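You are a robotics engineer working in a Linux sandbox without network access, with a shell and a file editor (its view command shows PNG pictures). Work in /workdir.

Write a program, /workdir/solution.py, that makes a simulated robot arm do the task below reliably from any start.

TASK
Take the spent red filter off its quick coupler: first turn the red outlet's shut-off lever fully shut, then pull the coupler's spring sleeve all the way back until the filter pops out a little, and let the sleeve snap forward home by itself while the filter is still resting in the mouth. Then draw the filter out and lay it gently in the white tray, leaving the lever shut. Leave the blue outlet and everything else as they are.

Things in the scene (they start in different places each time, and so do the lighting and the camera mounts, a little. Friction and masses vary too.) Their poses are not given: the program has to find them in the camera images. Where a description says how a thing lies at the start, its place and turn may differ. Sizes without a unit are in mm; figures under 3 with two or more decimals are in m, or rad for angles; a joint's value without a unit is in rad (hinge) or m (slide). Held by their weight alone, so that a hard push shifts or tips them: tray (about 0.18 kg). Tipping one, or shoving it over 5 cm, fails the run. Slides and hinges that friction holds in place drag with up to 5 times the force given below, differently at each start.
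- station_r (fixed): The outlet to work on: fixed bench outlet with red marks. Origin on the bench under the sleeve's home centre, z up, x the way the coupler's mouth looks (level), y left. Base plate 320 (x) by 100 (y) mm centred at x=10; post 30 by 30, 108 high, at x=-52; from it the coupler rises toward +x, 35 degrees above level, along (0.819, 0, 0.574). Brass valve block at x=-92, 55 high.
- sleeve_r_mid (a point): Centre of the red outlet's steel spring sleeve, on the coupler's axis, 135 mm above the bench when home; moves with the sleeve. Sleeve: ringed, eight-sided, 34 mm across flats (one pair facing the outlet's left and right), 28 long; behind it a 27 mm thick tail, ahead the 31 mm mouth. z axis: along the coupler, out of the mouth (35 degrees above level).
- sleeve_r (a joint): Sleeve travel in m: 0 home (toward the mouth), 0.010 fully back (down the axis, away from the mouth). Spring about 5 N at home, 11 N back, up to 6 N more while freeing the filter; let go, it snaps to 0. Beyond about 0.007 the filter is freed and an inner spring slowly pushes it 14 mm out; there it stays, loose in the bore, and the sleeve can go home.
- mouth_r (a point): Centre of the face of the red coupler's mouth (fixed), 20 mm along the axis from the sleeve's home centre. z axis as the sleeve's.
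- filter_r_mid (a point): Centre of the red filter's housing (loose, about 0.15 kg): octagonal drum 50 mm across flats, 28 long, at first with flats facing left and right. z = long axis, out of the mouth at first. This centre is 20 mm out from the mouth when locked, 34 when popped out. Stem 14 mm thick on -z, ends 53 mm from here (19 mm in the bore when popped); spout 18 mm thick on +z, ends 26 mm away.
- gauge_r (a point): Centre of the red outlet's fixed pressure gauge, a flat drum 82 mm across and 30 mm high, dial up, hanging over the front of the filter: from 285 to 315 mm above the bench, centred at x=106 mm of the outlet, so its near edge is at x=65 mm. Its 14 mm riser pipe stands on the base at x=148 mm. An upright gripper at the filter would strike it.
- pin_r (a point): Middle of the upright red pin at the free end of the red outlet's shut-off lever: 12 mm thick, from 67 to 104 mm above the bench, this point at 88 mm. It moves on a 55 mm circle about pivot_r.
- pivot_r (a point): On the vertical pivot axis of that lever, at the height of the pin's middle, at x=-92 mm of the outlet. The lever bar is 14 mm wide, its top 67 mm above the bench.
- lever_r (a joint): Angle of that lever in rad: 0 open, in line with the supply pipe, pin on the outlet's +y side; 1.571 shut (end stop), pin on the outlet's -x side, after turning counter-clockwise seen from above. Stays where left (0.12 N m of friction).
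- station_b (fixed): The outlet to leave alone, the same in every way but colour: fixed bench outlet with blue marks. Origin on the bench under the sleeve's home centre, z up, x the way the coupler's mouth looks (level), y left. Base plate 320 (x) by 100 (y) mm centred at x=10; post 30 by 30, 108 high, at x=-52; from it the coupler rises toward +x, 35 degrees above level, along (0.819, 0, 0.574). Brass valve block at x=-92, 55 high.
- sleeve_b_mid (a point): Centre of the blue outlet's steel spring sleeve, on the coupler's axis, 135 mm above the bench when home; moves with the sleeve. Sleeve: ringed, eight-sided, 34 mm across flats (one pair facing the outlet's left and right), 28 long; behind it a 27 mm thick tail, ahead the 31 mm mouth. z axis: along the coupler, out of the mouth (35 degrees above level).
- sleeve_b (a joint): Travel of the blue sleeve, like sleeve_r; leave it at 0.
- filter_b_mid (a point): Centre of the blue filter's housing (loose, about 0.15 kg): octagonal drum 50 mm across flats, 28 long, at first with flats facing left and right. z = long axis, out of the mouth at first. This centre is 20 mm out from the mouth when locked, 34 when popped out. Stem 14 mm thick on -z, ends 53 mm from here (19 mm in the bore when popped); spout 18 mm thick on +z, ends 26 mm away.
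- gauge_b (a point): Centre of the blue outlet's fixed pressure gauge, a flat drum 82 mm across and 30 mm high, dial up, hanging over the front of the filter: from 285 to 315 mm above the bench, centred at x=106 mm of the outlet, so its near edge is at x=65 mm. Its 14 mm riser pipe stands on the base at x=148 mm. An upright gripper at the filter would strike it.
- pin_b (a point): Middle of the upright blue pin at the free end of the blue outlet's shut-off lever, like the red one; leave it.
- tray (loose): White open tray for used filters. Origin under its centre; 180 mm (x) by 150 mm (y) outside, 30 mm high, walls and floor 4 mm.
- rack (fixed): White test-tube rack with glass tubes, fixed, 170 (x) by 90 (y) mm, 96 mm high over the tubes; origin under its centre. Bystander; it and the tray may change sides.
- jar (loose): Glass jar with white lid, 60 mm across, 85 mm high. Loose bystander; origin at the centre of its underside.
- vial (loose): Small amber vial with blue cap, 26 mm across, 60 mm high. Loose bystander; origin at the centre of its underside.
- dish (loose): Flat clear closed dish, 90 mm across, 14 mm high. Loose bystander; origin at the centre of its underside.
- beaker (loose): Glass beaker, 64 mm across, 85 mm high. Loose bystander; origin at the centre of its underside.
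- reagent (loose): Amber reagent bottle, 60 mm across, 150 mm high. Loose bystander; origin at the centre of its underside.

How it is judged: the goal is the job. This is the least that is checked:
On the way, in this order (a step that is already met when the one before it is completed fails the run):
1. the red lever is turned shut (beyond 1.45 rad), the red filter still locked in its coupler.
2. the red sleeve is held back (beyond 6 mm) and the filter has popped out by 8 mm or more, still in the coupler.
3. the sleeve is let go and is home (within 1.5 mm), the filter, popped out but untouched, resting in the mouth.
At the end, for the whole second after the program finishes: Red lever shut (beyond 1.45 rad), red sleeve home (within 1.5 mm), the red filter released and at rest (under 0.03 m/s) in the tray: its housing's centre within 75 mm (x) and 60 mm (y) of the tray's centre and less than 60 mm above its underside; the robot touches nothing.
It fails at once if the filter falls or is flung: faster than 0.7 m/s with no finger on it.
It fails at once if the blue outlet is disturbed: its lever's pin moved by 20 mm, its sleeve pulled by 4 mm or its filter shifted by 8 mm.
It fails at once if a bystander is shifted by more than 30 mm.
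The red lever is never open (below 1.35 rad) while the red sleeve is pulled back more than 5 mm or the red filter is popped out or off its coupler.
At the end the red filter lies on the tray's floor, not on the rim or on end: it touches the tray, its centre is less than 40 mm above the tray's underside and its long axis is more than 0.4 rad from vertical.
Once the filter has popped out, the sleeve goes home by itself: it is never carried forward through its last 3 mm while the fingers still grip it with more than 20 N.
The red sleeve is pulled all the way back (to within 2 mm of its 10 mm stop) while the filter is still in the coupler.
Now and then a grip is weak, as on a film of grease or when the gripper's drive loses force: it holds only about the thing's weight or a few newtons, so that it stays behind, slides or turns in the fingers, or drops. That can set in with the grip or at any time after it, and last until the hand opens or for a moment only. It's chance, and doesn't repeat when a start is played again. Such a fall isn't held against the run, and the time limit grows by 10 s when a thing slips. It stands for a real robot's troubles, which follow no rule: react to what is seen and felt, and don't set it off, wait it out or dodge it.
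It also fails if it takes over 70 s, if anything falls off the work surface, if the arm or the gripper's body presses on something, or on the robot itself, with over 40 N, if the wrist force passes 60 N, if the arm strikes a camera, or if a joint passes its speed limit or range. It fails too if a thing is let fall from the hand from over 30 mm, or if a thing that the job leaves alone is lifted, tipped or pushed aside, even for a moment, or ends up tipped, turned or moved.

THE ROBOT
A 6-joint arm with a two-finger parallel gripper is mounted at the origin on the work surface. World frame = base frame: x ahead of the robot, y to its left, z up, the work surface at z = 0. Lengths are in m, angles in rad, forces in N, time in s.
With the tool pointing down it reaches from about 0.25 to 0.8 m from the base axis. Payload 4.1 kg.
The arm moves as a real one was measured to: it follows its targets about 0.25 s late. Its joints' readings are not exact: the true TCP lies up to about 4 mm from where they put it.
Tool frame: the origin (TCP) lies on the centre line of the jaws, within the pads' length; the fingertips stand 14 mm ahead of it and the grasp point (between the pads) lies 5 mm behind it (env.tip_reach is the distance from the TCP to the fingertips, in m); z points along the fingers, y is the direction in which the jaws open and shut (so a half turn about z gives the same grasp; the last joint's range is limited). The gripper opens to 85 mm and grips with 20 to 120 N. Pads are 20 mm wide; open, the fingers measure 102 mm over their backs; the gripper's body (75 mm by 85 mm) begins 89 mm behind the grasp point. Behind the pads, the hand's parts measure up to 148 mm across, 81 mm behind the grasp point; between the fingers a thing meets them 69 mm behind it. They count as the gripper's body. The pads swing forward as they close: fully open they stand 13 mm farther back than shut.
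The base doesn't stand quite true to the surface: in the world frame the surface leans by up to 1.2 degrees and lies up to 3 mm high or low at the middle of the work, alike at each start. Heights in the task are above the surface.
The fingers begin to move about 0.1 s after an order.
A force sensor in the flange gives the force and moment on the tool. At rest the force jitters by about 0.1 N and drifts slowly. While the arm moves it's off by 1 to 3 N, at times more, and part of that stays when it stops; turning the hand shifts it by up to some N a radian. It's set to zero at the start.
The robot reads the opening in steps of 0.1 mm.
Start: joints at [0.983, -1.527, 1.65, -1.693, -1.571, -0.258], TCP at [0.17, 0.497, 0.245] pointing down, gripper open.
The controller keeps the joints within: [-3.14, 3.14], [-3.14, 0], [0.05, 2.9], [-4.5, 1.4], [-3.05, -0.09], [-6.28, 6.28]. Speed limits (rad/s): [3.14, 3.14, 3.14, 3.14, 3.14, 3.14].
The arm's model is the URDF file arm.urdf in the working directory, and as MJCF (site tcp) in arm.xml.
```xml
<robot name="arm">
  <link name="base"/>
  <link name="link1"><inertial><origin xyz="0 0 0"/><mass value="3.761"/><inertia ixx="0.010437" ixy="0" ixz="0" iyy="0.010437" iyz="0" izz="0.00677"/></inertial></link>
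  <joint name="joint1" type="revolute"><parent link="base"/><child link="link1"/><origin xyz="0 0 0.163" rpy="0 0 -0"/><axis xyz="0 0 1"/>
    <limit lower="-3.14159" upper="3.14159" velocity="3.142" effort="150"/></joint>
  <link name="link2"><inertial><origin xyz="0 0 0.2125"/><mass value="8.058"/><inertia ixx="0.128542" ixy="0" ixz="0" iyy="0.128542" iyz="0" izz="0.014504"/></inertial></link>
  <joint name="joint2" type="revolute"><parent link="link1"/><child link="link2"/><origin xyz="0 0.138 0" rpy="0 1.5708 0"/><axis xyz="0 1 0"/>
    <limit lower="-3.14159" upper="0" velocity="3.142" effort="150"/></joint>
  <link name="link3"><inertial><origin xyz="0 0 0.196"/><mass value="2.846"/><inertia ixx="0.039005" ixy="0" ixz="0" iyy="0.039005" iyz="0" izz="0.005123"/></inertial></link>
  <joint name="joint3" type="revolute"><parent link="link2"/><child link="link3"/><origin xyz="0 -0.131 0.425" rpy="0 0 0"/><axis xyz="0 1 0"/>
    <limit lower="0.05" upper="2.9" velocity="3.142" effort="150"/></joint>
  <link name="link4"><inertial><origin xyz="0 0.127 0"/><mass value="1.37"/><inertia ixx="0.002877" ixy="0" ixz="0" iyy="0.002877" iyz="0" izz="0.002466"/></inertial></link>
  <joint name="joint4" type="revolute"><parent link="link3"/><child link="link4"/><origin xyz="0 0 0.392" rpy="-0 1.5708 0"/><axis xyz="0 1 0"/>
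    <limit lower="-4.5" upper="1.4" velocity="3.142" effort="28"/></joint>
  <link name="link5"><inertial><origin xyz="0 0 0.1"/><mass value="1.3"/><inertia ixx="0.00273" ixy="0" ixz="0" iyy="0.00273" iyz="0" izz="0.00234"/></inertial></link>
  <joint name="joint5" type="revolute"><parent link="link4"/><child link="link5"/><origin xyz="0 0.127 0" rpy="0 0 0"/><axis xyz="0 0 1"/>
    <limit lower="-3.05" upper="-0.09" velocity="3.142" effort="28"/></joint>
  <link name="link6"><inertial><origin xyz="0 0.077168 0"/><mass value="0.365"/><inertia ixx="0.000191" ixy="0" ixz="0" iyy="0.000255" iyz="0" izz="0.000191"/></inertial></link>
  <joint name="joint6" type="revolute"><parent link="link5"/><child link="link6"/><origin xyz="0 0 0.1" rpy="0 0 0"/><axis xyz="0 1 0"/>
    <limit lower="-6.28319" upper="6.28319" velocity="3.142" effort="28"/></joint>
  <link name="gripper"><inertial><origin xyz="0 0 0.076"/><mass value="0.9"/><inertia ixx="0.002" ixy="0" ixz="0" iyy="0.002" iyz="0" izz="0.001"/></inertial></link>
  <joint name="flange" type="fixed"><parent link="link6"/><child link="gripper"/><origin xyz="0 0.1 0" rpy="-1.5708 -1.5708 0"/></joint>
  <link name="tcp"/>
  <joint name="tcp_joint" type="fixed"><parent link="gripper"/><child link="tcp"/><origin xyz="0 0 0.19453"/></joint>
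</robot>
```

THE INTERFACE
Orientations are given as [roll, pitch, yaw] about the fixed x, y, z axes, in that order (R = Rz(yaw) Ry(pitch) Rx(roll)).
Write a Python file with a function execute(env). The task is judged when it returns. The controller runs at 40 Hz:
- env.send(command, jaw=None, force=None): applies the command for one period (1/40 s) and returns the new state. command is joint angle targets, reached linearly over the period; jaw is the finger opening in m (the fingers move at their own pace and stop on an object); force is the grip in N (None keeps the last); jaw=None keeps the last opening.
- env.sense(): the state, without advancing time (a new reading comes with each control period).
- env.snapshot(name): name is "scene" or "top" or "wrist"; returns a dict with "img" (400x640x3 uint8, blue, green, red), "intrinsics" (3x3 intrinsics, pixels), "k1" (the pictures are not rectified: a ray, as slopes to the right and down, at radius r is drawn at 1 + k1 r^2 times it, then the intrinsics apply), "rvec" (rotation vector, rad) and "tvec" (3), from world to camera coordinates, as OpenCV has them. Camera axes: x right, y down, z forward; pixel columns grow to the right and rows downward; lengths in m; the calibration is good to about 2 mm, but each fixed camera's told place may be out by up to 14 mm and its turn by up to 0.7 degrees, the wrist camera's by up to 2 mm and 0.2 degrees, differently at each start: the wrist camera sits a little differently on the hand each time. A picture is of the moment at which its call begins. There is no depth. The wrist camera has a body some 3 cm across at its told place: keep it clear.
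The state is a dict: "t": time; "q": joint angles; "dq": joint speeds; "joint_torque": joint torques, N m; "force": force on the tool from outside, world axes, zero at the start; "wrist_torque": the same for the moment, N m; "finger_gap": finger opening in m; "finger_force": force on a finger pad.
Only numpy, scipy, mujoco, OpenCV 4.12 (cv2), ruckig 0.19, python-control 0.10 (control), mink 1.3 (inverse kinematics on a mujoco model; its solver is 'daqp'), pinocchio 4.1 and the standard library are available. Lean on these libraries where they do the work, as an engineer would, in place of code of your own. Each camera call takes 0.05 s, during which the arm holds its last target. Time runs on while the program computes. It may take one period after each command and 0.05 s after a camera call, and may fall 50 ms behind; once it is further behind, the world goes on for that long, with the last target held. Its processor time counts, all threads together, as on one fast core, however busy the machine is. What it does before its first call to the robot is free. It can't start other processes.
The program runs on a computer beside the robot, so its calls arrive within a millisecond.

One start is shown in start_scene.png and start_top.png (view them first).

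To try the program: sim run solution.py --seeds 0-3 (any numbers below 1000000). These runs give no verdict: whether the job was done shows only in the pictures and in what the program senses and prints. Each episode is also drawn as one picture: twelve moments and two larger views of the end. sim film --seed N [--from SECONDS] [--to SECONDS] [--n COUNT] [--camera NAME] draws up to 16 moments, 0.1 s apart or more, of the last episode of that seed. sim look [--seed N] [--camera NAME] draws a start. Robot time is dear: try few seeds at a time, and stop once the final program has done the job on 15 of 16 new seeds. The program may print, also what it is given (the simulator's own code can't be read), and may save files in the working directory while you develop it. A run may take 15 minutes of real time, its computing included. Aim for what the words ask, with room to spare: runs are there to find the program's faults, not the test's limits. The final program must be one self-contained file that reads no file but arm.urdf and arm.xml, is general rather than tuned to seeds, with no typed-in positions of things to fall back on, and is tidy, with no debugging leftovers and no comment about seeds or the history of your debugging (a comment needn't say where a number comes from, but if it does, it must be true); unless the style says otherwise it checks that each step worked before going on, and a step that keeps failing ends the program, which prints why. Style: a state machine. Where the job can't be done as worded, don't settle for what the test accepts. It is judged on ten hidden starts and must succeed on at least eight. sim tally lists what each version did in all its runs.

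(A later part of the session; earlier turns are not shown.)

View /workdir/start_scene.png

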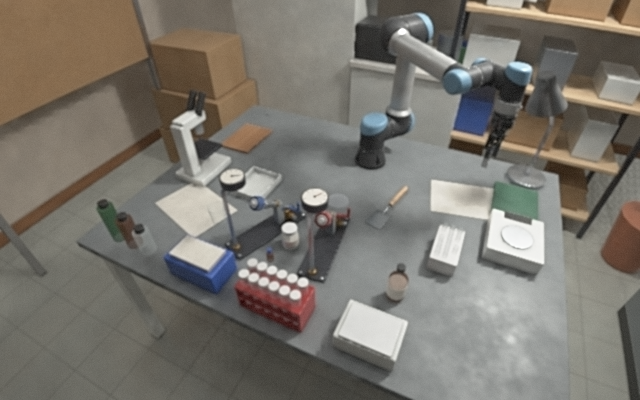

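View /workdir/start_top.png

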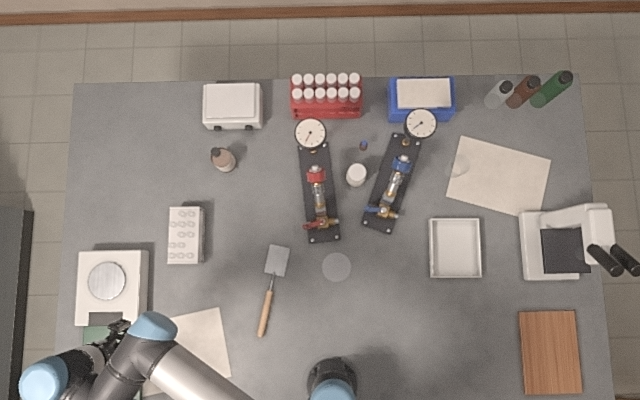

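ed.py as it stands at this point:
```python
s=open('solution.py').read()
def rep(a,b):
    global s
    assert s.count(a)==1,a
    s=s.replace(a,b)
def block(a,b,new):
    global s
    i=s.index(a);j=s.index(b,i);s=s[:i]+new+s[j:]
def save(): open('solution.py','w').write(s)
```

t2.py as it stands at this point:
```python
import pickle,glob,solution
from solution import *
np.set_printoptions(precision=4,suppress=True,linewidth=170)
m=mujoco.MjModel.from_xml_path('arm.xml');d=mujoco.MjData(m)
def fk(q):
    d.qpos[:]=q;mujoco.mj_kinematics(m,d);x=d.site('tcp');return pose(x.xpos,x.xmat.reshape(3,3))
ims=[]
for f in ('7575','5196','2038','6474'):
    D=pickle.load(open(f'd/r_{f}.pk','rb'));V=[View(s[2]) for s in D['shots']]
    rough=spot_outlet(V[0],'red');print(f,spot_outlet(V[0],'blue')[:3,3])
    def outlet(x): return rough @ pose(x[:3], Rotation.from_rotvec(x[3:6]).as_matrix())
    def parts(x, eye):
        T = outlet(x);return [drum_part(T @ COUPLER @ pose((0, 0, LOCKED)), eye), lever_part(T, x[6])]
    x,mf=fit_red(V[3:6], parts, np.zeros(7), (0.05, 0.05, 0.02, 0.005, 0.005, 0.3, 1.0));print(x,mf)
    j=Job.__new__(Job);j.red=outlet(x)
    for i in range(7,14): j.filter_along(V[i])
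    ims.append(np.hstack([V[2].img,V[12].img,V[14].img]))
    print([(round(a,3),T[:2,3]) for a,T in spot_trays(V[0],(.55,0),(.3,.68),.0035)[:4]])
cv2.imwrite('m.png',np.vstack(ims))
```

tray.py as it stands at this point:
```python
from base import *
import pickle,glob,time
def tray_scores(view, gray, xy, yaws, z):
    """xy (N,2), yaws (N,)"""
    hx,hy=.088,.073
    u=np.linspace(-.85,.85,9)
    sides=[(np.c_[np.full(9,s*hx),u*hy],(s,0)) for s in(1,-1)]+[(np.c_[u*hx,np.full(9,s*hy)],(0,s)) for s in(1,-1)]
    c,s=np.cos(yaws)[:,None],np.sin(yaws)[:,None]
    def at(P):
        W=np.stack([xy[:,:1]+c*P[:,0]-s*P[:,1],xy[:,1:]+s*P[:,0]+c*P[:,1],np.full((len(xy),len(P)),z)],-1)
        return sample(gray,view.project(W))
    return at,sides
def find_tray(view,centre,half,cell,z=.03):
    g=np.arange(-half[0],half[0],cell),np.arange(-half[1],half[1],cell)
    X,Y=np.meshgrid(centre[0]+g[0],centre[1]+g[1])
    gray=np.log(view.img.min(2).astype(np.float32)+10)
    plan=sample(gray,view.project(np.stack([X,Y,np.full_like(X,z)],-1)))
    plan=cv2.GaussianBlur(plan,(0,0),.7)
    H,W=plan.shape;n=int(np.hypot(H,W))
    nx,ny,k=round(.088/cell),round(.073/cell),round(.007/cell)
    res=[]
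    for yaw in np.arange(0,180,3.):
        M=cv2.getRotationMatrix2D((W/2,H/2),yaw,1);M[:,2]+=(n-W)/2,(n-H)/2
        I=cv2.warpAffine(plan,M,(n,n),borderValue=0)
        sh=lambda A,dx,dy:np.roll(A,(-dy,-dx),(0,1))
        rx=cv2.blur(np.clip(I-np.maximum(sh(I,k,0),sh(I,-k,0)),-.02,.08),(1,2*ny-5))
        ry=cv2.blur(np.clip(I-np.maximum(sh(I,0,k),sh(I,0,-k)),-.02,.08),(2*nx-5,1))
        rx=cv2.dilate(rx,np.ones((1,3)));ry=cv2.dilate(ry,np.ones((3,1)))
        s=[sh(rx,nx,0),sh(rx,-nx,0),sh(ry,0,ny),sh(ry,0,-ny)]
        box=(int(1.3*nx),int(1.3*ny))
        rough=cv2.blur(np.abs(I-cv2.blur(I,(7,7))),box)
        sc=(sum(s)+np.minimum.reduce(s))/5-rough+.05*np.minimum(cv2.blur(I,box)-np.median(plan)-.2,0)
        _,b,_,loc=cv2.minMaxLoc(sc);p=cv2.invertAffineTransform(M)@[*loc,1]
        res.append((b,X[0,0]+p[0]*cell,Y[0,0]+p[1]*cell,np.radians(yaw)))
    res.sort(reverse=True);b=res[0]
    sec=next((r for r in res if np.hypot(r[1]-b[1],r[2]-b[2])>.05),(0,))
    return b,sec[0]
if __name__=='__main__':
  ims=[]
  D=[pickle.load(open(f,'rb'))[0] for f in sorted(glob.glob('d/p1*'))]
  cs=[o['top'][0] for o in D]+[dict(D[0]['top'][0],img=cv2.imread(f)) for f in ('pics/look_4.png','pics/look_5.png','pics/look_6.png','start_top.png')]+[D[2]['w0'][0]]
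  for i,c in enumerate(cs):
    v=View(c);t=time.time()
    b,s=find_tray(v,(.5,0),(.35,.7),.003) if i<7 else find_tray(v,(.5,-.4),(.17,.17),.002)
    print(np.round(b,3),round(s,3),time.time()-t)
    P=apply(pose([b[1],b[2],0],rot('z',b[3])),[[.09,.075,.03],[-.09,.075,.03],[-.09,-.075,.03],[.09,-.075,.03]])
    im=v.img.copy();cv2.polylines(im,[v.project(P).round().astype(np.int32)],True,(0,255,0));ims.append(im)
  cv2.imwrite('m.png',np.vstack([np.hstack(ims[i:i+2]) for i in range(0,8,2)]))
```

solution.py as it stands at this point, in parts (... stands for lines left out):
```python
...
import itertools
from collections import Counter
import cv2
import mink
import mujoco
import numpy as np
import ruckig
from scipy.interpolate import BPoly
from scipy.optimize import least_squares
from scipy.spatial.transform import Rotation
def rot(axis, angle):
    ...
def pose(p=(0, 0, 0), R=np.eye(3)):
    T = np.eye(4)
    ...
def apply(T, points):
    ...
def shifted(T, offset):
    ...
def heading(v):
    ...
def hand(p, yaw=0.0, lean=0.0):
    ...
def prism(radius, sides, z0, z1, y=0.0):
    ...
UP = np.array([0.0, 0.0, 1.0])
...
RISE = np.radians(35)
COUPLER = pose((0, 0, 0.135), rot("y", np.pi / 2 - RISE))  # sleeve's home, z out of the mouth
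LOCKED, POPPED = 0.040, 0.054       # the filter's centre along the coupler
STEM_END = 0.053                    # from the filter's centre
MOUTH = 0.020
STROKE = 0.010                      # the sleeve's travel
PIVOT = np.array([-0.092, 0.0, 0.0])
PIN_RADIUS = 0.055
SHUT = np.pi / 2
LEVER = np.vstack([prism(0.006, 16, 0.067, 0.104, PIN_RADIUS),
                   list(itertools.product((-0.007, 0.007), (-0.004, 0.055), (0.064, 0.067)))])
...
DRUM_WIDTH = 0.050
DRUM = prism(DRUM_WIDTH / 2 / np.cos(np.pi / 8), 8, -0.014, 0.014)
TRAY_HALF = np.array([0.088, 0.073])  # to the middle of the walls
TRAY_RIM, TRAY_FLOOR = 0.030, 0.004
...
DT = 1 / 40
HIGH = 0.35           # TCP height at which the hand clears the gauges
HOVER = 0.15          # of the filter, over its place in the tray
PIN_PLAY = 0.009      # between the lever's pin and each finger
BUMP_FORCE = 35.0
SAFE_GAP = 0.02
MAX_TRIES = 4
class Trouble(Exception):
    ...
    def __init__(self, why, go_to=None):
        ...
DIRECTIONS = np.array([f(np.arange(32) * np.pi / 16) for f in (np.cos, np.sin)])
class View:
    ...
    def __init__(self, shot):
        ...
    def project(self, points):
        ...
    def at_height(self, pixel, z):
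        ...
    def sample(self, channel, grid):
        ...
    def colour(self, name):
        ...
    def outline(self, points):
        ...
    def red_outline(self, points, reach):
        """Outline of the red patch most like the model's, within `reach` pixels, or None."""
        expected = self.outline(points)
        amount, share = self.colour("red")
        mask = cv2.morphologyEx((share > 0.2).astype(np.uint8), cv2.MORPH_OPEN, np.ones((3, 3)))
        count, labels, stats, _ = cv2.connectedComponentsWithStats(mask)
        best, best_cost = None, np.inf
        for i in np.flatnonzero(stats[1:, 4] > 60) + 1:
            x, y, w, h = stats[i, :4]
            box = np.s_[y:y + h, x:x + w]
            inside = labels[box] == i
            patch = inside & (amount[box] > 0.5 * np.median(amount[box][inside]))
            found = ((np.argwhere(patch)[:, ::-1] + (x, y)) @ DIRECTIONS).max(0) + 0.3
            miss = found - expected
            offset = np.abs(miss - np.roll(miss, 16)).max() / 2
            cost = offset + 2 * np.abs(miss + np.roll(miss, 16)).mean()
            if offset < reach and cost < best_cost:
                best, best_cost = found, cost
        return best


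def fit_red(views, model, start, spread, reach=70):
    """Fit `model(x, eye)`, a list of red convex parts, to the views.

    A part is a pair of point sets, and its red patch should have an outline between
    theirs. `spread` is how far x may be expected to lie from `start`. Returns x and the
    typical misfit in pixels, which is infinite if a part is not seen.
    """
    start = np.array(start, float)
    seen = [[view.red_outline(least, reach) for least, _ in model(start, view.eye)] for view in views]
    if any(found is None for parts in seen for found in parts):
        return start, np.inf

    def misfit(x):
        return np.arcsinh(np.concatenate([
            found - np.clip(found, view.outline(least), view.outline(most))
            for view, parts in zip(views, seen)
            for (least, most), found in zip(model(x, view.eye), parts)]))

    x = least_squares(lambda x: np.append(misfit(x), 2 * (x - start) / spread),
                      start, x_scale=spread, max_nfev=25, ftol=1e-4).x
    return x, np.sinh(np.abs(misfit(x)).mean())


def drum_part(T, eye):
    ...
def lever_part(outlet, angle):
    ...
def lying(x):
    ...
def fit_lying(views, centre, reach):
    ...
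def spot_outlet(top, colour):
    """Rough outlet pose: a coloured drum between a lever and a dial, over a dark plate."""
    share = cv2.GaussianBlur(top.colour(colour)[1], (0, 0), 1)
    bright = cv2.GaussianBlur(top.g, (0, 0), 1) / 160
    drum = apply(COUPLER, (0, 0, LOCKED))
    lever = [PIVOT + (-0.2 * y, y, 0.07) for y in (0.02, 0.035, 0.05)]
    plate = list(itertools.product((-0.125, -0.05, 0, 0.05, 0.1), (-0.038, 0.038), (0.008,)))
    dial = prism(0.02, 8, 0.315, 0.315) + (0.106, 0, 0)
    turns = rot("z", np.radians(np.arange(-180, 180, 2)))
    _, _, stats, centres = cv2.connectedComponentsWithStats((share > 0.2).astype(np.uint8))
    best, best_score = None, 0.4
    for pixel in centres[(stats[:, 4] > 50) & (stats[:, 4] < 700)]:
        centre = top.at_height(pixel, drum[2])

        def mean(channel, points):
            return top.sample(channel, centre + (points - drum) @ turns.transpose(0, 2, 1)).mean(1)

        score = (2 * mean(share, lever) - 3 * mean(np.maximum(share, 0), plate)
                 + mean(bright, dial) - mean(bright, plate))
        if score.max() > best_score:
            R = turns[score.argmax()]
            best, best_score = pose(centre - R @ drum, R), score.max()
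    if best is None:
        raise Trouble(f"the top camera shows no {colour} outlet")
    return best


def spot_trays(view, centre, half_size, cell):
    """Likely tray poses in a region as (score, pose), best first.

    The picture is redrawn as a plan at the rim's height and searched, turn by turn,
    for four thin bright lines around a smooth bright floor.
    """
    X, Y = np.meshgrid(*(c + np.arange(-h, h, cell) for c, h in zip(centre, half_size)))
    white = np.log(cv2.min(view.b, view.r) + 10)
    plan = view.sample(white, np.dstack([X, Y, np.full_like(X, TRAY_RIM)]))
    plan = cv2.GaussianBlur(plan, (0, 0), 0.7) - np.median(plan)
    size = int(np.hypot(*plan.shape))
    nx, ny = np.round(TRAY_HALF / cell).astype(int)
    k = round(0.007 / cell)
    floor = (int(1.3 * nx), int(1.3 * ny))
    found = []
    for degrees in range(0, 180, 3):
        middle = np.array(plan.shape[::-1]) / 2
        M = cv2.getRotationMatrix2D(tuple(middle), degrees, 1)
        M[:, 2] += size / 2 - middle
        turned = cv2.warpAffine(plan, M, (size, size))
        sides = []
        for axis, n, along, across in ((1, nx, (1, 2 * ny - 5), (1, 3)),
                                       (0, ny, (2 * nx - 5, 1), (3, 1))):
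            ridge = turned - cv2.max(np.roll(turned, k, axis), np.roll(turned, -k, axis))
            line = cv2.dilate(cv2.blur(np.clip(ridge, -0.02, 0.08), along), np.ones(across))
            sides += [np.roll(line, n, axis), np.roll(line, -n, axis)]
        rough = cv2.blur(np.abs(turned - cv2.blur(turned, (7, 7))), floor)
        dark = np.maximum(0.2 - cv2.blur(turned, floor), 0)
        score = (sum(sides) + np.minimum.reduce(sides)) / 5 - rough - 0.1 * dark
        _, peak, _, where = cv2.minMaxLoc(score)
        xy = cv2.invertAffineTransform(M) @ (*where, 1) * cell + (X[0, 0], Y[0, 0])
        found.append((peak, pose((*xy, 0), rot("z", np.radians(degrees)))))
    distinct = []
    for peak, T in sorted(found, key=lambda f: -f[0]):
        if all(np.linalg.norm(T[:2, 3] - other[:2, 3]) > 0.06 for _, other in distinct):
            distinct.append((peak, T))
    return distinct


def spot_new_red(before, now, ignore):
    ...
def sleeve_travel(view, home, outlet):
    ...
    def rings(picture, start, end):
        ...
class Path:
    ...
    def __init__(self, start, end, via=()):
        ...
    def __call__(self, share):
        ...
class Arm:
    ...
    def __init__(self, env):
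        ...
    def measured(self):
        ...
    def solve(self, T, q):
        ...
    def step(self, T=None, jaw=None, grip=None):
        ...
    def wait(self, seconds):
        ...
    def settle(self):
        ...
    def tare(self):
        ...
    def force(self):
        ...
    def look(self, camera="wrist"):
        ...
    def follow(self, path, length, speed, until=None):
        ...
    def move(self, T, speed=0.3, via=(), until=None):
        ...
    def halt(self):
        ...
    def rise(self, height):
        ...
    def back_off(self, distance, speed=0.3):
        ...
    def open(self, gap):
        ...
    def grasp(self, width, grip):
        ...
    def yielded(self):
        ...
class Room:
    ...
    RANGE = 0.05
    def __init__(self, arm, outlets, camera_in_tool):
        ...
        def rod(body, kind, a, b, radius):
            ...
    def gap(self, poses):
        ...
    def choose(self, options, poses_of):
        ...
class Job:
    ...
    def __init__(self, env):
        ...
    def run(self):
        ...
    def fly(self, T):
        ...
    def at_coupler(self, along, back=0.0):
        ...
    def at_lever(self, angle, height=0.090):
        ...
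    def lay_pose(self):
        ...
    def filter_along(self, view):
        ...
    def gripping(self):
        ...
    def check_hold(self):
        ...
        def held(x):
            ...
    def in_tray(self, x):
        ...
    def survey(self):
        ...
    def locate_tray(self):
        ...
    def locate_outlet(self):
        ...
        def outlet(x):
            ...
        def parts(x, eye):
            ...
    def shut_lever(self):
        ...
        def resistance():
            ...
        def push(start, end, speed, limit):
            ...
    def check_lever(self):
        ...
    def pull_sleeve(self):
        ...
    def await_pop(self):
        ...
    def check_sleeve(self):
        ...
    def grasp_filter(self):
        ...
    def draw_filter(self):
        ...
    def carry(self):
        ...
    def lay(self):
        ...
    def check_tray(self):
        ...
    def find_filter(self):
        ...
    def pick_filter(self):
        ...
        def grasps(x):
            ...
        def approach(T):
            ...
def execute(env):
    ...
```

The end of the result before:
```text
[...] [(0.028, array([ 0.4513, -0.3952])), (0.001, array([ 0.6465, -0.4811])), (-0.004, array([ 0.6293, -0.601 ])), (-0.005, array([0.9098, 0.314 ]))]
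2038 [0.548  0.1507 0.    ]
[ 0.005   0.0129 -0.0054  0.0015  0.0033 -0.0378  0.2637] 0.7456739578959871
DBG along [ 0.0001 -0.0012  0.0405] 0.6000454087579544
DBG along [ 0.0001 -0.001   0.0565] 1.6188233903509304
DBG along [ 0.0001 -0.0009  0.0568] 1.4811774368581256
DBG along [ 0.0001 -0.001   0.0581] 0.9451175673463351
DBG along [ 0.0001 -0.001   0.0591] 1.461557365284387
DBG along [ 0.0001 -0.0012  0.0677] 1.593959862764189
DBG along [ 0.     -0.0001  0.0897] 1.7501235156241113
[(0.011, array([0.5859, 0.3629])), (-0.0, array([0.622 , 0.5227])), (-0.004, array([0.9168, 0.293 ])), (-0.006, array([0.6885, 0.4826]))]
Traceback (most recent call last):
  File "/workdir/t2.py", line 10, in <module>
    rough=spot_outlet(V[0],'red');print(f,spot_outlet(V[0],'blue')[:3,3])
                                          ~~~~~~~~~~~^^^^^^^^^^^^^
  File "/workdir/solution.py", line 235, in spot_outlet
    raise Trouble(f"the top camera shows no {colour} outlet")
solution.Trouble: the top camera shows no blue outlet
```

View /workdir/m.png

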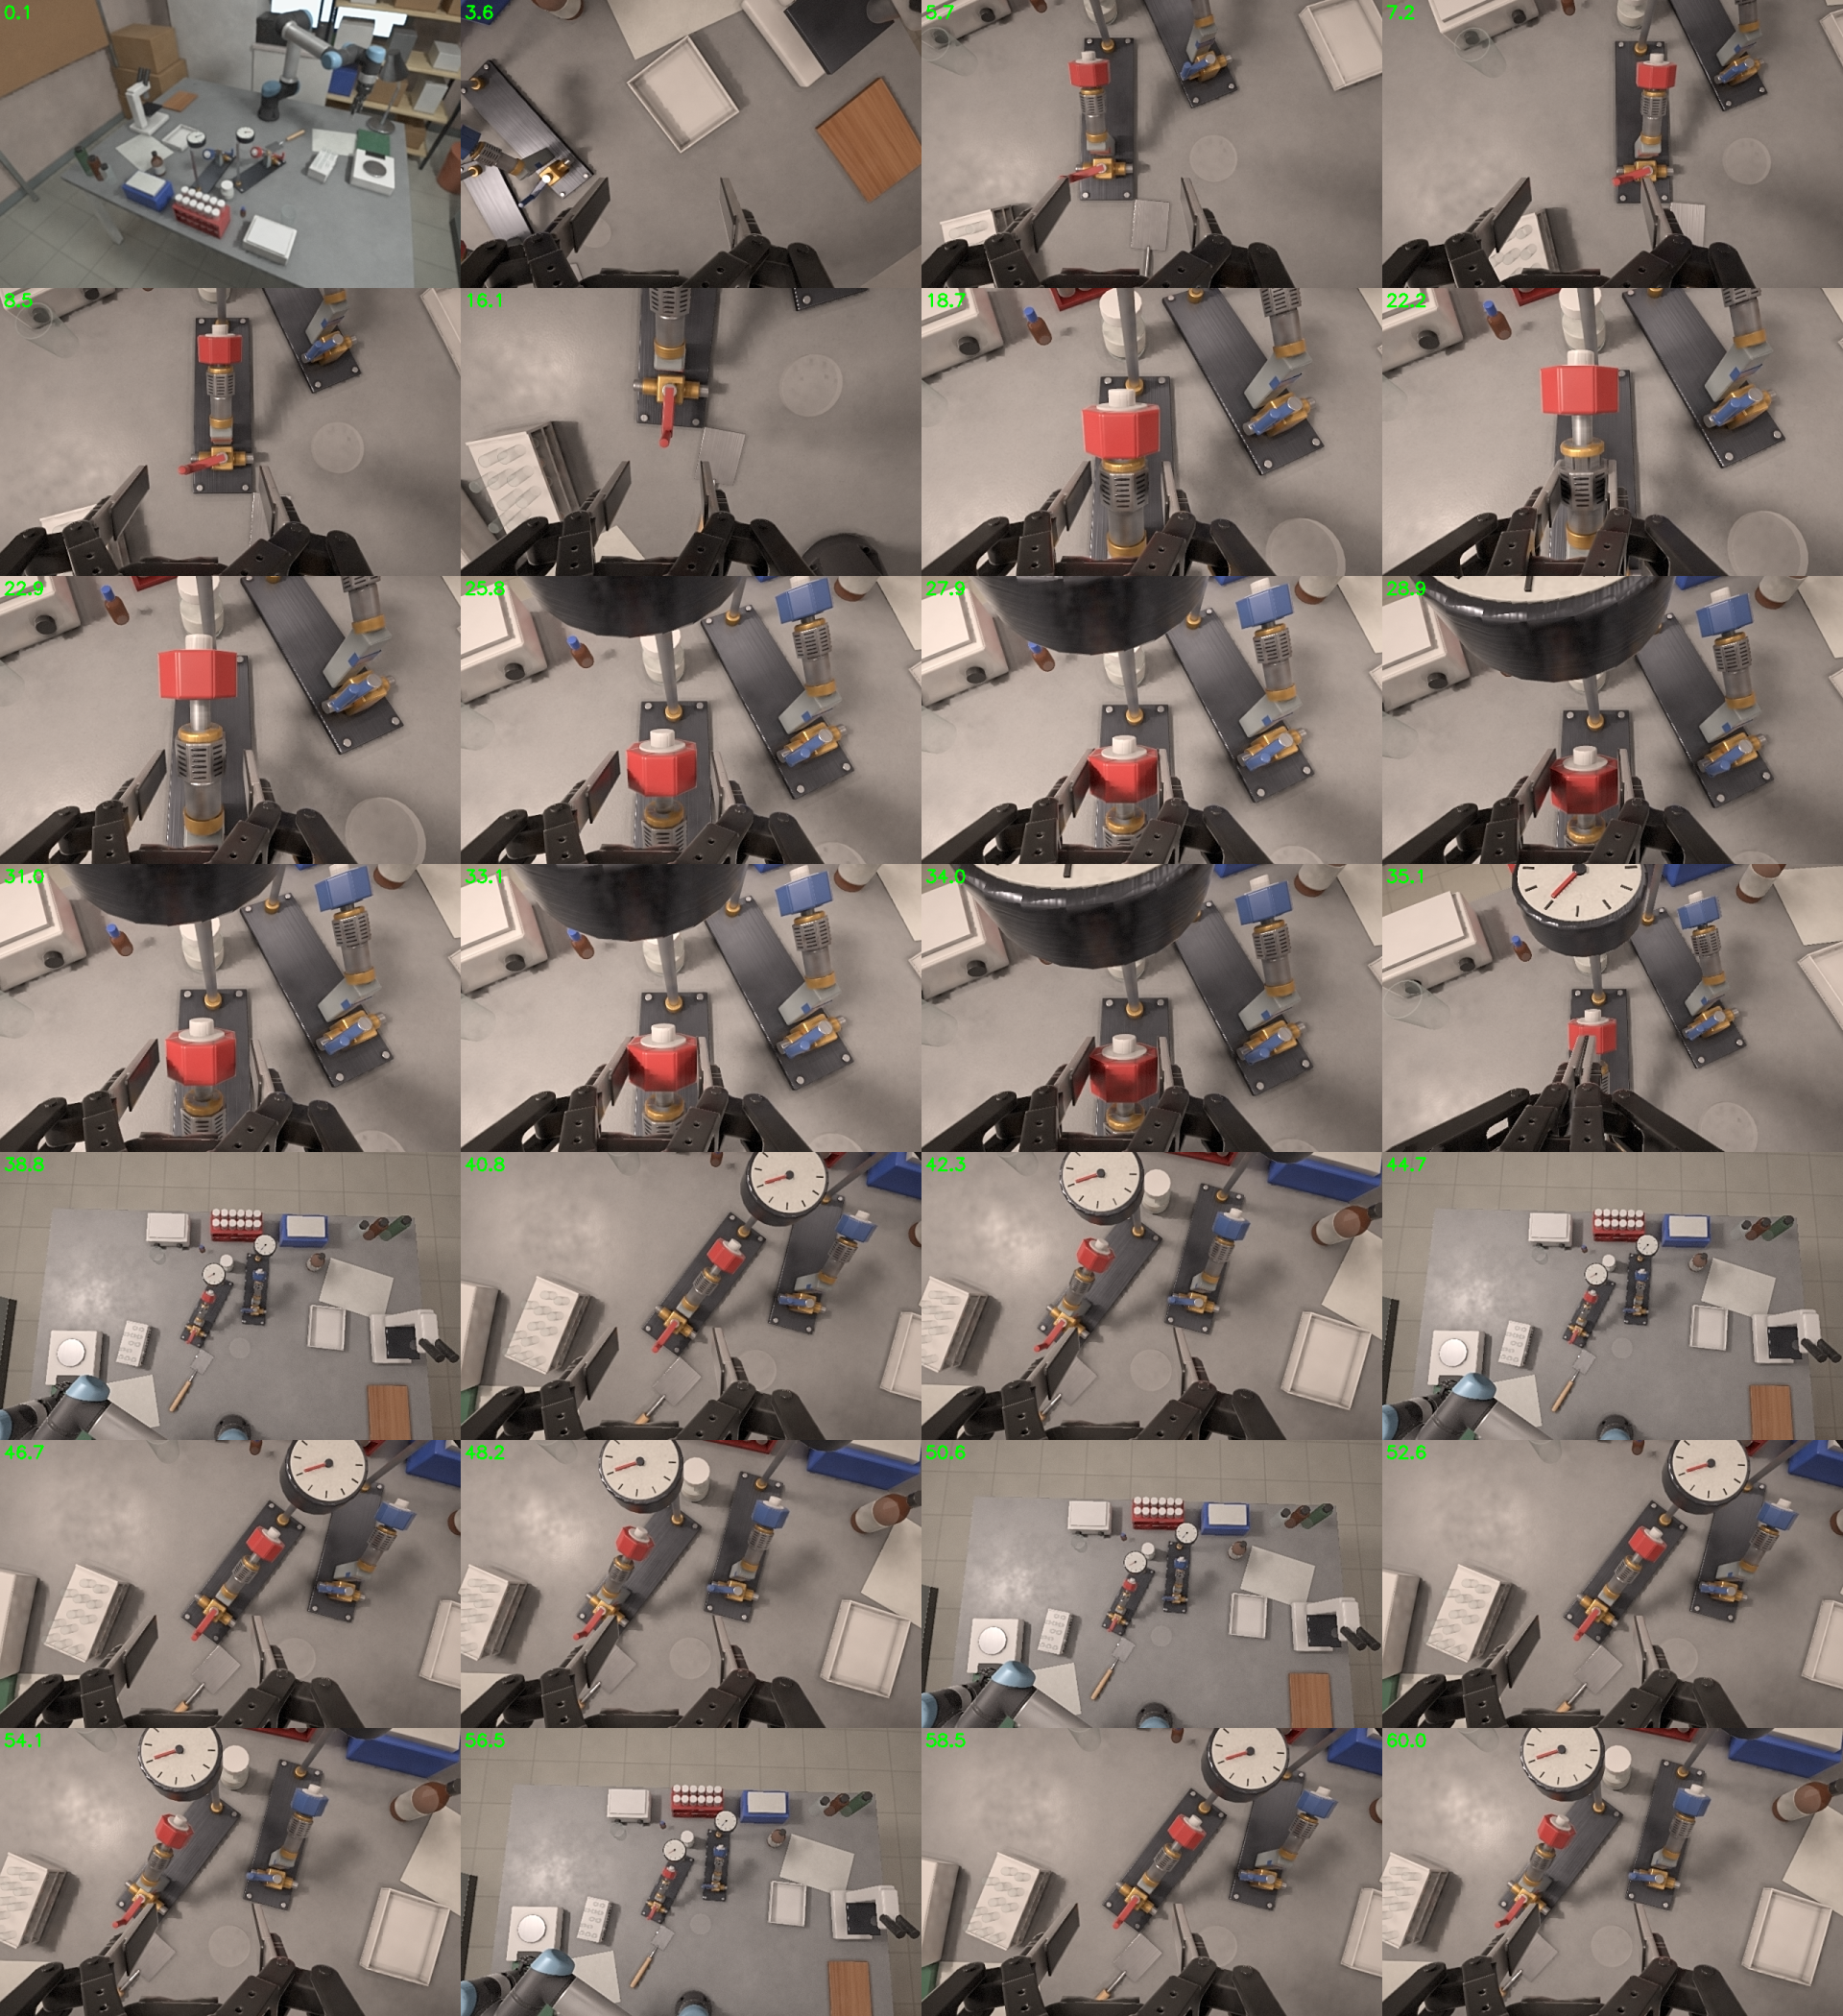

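```bash
cd /workdir; cat > t3.py <<'E'
import pickle,glob
from solution import *
ims=[]
for f in ('6474','2038'):
    D=pickle.load(open(f'd/r_{f}.pk','rb'));V=[View(s[2]) for s in D['shots']]
    a=V[0].img[90:290,160:480];b=cv2.cvtColor(np.clip(V[0].colour('blue')[1]*400+80,0,255).astype(np.uint8),8)[90:290,160:480]
    print(cv2.GaussianBlur(V[0].colour('blue')[1],(0,0),1)[150:220,260:420].max(),np.median(V[0].colour('blue')[1]))
    ims.append(np.hstack([cv2.resize(x,None,fx=2,fy=2) for x in (a,b)]+[cv2.resize(V[2].img[:200,160:480],None,fx=2,fy=2)]))
cv2.imwrite('m.png',np.vstack(ims))
E
python3 t3.py
```

View /workdir/m.png

```text
0.32977512 -0.083333336
0.40164787 -0.072916664
```

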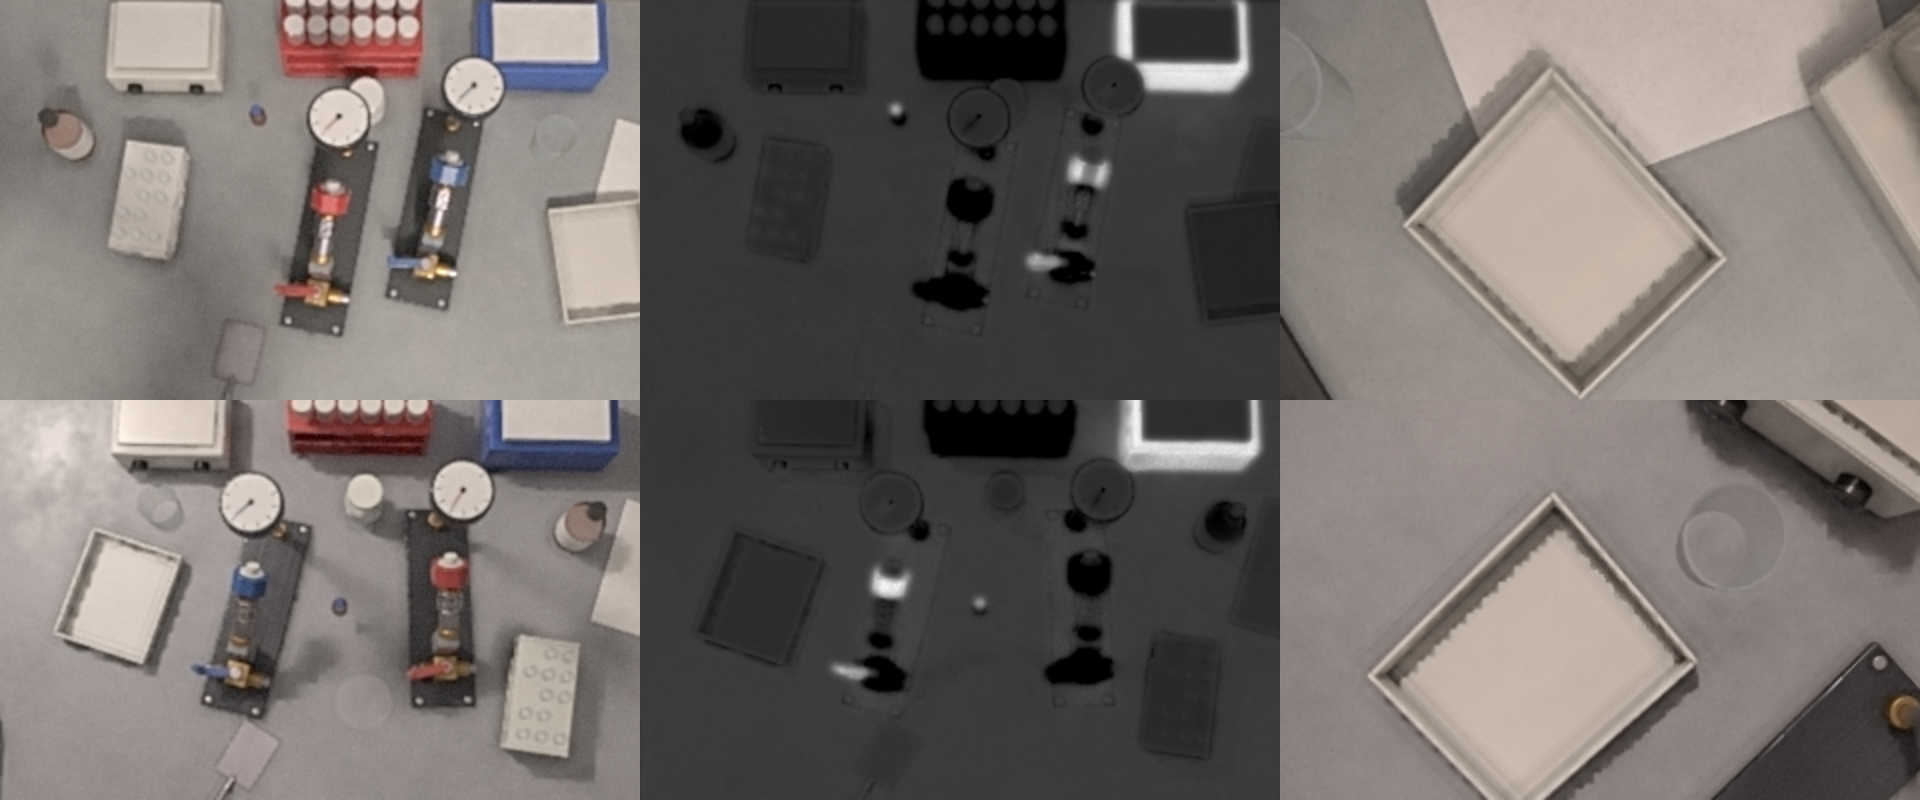

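```bash
cd /workdir; python3 - <<'E'
from ed import *
block("        best, best_cost = None, np.inf","\n\ndef fit_red",'''        patches = []
        for i in np.flatnonzero(stats[1:, 4] > 60) + 1:
            x, y, w, h = stats[i, :4]
            box = np.s_[y:y + h, x:x + w]
            inside = labels[box] == i
            patch = inside & (amount[box] > 0.5 * np.median(amount[box][inside]))
            found = ((np.argwhere(patch)[:, ::-1] + (x, y)) @ DIRECTIONS).max(0) + 0.3
            if np.max(found - expected) < 2 * reach:
                patches.append(found)
        best, best_cost = None, np.inf
        # Glare or a finger can cut a patch in two, so pairs are tried as well.
        for a, b in itertools.combinations_with_replacement(patches, 2):
            found = np.maximum(a, b)
            miss = found - expected
            opposite = np.roll(miss, len(miss) // 2)
            offset = np.abs(miss - opposite).max() / 2
            cost = 0.5 * offset + 2 * np.abs(miss + opposite).mean() + 8 * (a is not b)
            if offset < reach and cost < best_cost:
                best, best_cost = found, cost
        return best
''')
rep("count, labels, stats","_, labels, stats")
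rep("    bright = cv2.Gauss","    share -= np.median(share)\n    bright = cv2.Gauss")
rep("    _, _, stats, centres = cv2.connectedComponentsWithStats((share > 0.2).astype(np.uint8))\n","    mask = cv2.morphologyEx((share > 0.18).astype(np.uint8), cv2.MORPH_CLOSE, np.ones((7, 7)))\n    _, _, stats, centres = cv2.connectedComponentsWithStats(mask)\n")
rep("    return best\n\n\ndef spot_trays","    print('DBG spot',colour,best_score)\n    return best\n\n\ndef spot_trays")
block("            ridge = turned","        rough =",'''            steps = [turned - np.roll(turned, way * k, axis) for way in (1, -1)]
            ridge = np.clip(cv2.min(*steps), -0.02, 0.08)
            for way, step in zip((1, -1), steps):
                line = cv2.blur(ridge + np.clip(step / 2, -0.02, 0.08), along) / 2
                sides.append(np.roll(cv2.dilate(line, np.ones(across)), way * n, axis))
''')
rep("for four thin bright lines around a smooth bright floor.","for four thin lines, brighter than what lies outside them, around a smooth bright floor.")
save()
E
cat > t4.py <<'E'
import pickle,glob,time
from solution import *
np.set_printoptions(precision=3,suppress=True,linewidth=170)
for f in sorted(glob.glob('d/r_*.pk')):
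    D=pickle.load(open(f,'rb'));V=[View(s[2]) for s in D['shots']]
    print(f,spot_outlet(V[0],'red')[:2,3],spot_outlet(V[0],'blue')[:2,3])
    print([(round(a,3),T[:2,3]) for a,T in spot_trays(V[0],(.55,0),(.3,.68),.0035)[:3]])
    print([(round(a,3),T[:2,3]) for a,T in spot_trays(V[2],D['tray'][:3,3],(.3,.3),.002)[:3]])
for f in ('pics/look_5.png','pics/look_6.png','start_top.png'):
    v=View(dict(D['shots'][0][2],img=cv2.imread(f)))
    print(f,spot_outlet(v,'red')[:2,3],spot_outlet(v,'blue')[:2,3])
    print([(round(a,3),T[:2,3]) for a,T in spot_trays(v,(.55,0),(.3,.68),.0035)[:3]])
E
python3 t4.py; python3 t2.py | grep -v along
```

```text
DBG spot red 1.2830683
DBG spot blue 1.0386007
d/r_2038.pk [ 0.566 -0.145] [0.549 0.151]
[(0.034, array([0.586, 0.363])), (0.009, array([0.624, 0.527])), (0.009, array([0.77, 0.59]))]
[(0.072, array([0.578, 0.374]))]
DBG spot red 1.229084
DBG spot blue 1.0519407
d/r_5196.pk [0.508 0.127] [ 0.609 -0.09 ]
[(0.049, array([ 0.451, -0.395])), (0.012, array([ 0.612, -0.485])), (0.003, array([0.77 , 0.594]))]
[(0.07, array([ 0.442, -0.395]))]
DBG spot red 1.3087685
DBG spot blue 1.0968177
d/r_6474.pk [0.543 0.038] [ 0.587 -0.129]
[(0.036, array([ 0.513, -0.389])), (0.013, array([ 0.6 , -0.58]))]
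[(0.045, array([ 0.524, -0.398])), (0.002, array([ 0.297, -0.446]))]
DBG spot red 0.9779592
DBG spot blue 1.2007186
d/r_7575.pk [ 0.505 -0.233] [0.559 0.17 ]
[(0.058, array([ 0.542, -0.403])), (0.018, array([ 0.6  , -0.569]))]
[(0.072, array([ 0.559, -0.422])), (0.007, array([ 0.339, -0.506])), (0.004, array([ 0.32 , -0.252]))]
DBG spot red 1.3033191
DBG spot blue 1.0423503
pics/look_5.png [ 0.558 -0.204] [0.604 0.162]
[(0.045, array([0.538, 0.359])), (0.011, array([ 0.604, -0.567])), (0.0, array([0.329, 0.467]))]
DBG spot red 1.0368648
DBG spot blue 0.9070085
pics/look_6.png [0.601 0.122] [ 0.558 -0.124]
[(0.045, array([ 0.51 , -0.312])), (0.013, array([ 0.586, -0.577])), (0.006, array([ 0.579, -0.465]))]
DBG spot red 1.1394837
DBG spot blue 1.1000503
start_top.png [0.578 0.049] [ 0.606 -0.18 ]
[(0.047, array([ 0.407, -0.365])), (0.015, array([ 0.629, -0.568]))]
DBG spot red 0.9779592
DBG spot blue 1.2007186
7575 [0.559  0.1696 0.    ]
[ 0.0192 -0.0168 -0.0103  0.0015  0.0017  0.0083  0.3248] 0.754216268720366
[(0.058, array([ 0.5423, -0.4028])), (0.018, array([ 0.5996, -0.5689]))]
DBG spot red 1.229084
DBG spot blue 1.0519407
5196 [ 0.609  -0.0903  0.    ]
[-0.005  -0.007  -0.0055  0.0007  0.0039 -0.0045  0.3752] 0.9590754800986979
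[(0.049, array([ 0.4513, -0.3952])), (0.012, array([ 0.6122, -0.4847])), (0.003, array([0.7698, 0.594 ])), (0.002, array([ 0.5881, -0.5779]))]
DBG spot red 1.2830683
DBG spot blue 1.0386007
2038 [0.5486 0.1505 0.    ]
[ 0.0051  0.0129 -0.0054  0.0015  0.0033 -0.0377  0.2638] 0.7455900401495956
[(0.034, array([0.5859, 0.3629])), (0.009, array([0.6245, 0.5271])), (0.009, array([0.7698, 0.5905])), (0.002, array([ 0.5792, -0.5847]))]
DBG spot red 1.3087685
DBG spot blue 1.0968177
6474 [ 0.5872 -0.1287  0.    ]
[ 0.0154 -0.004  -0.0059  0.0009  0.0032  0.052   0.23  ] 0.7587626535354336
[(0.036, array([ 0.5127, -0.3886])), (0.013, array([ 0.5997, -0.58  ]))]
```

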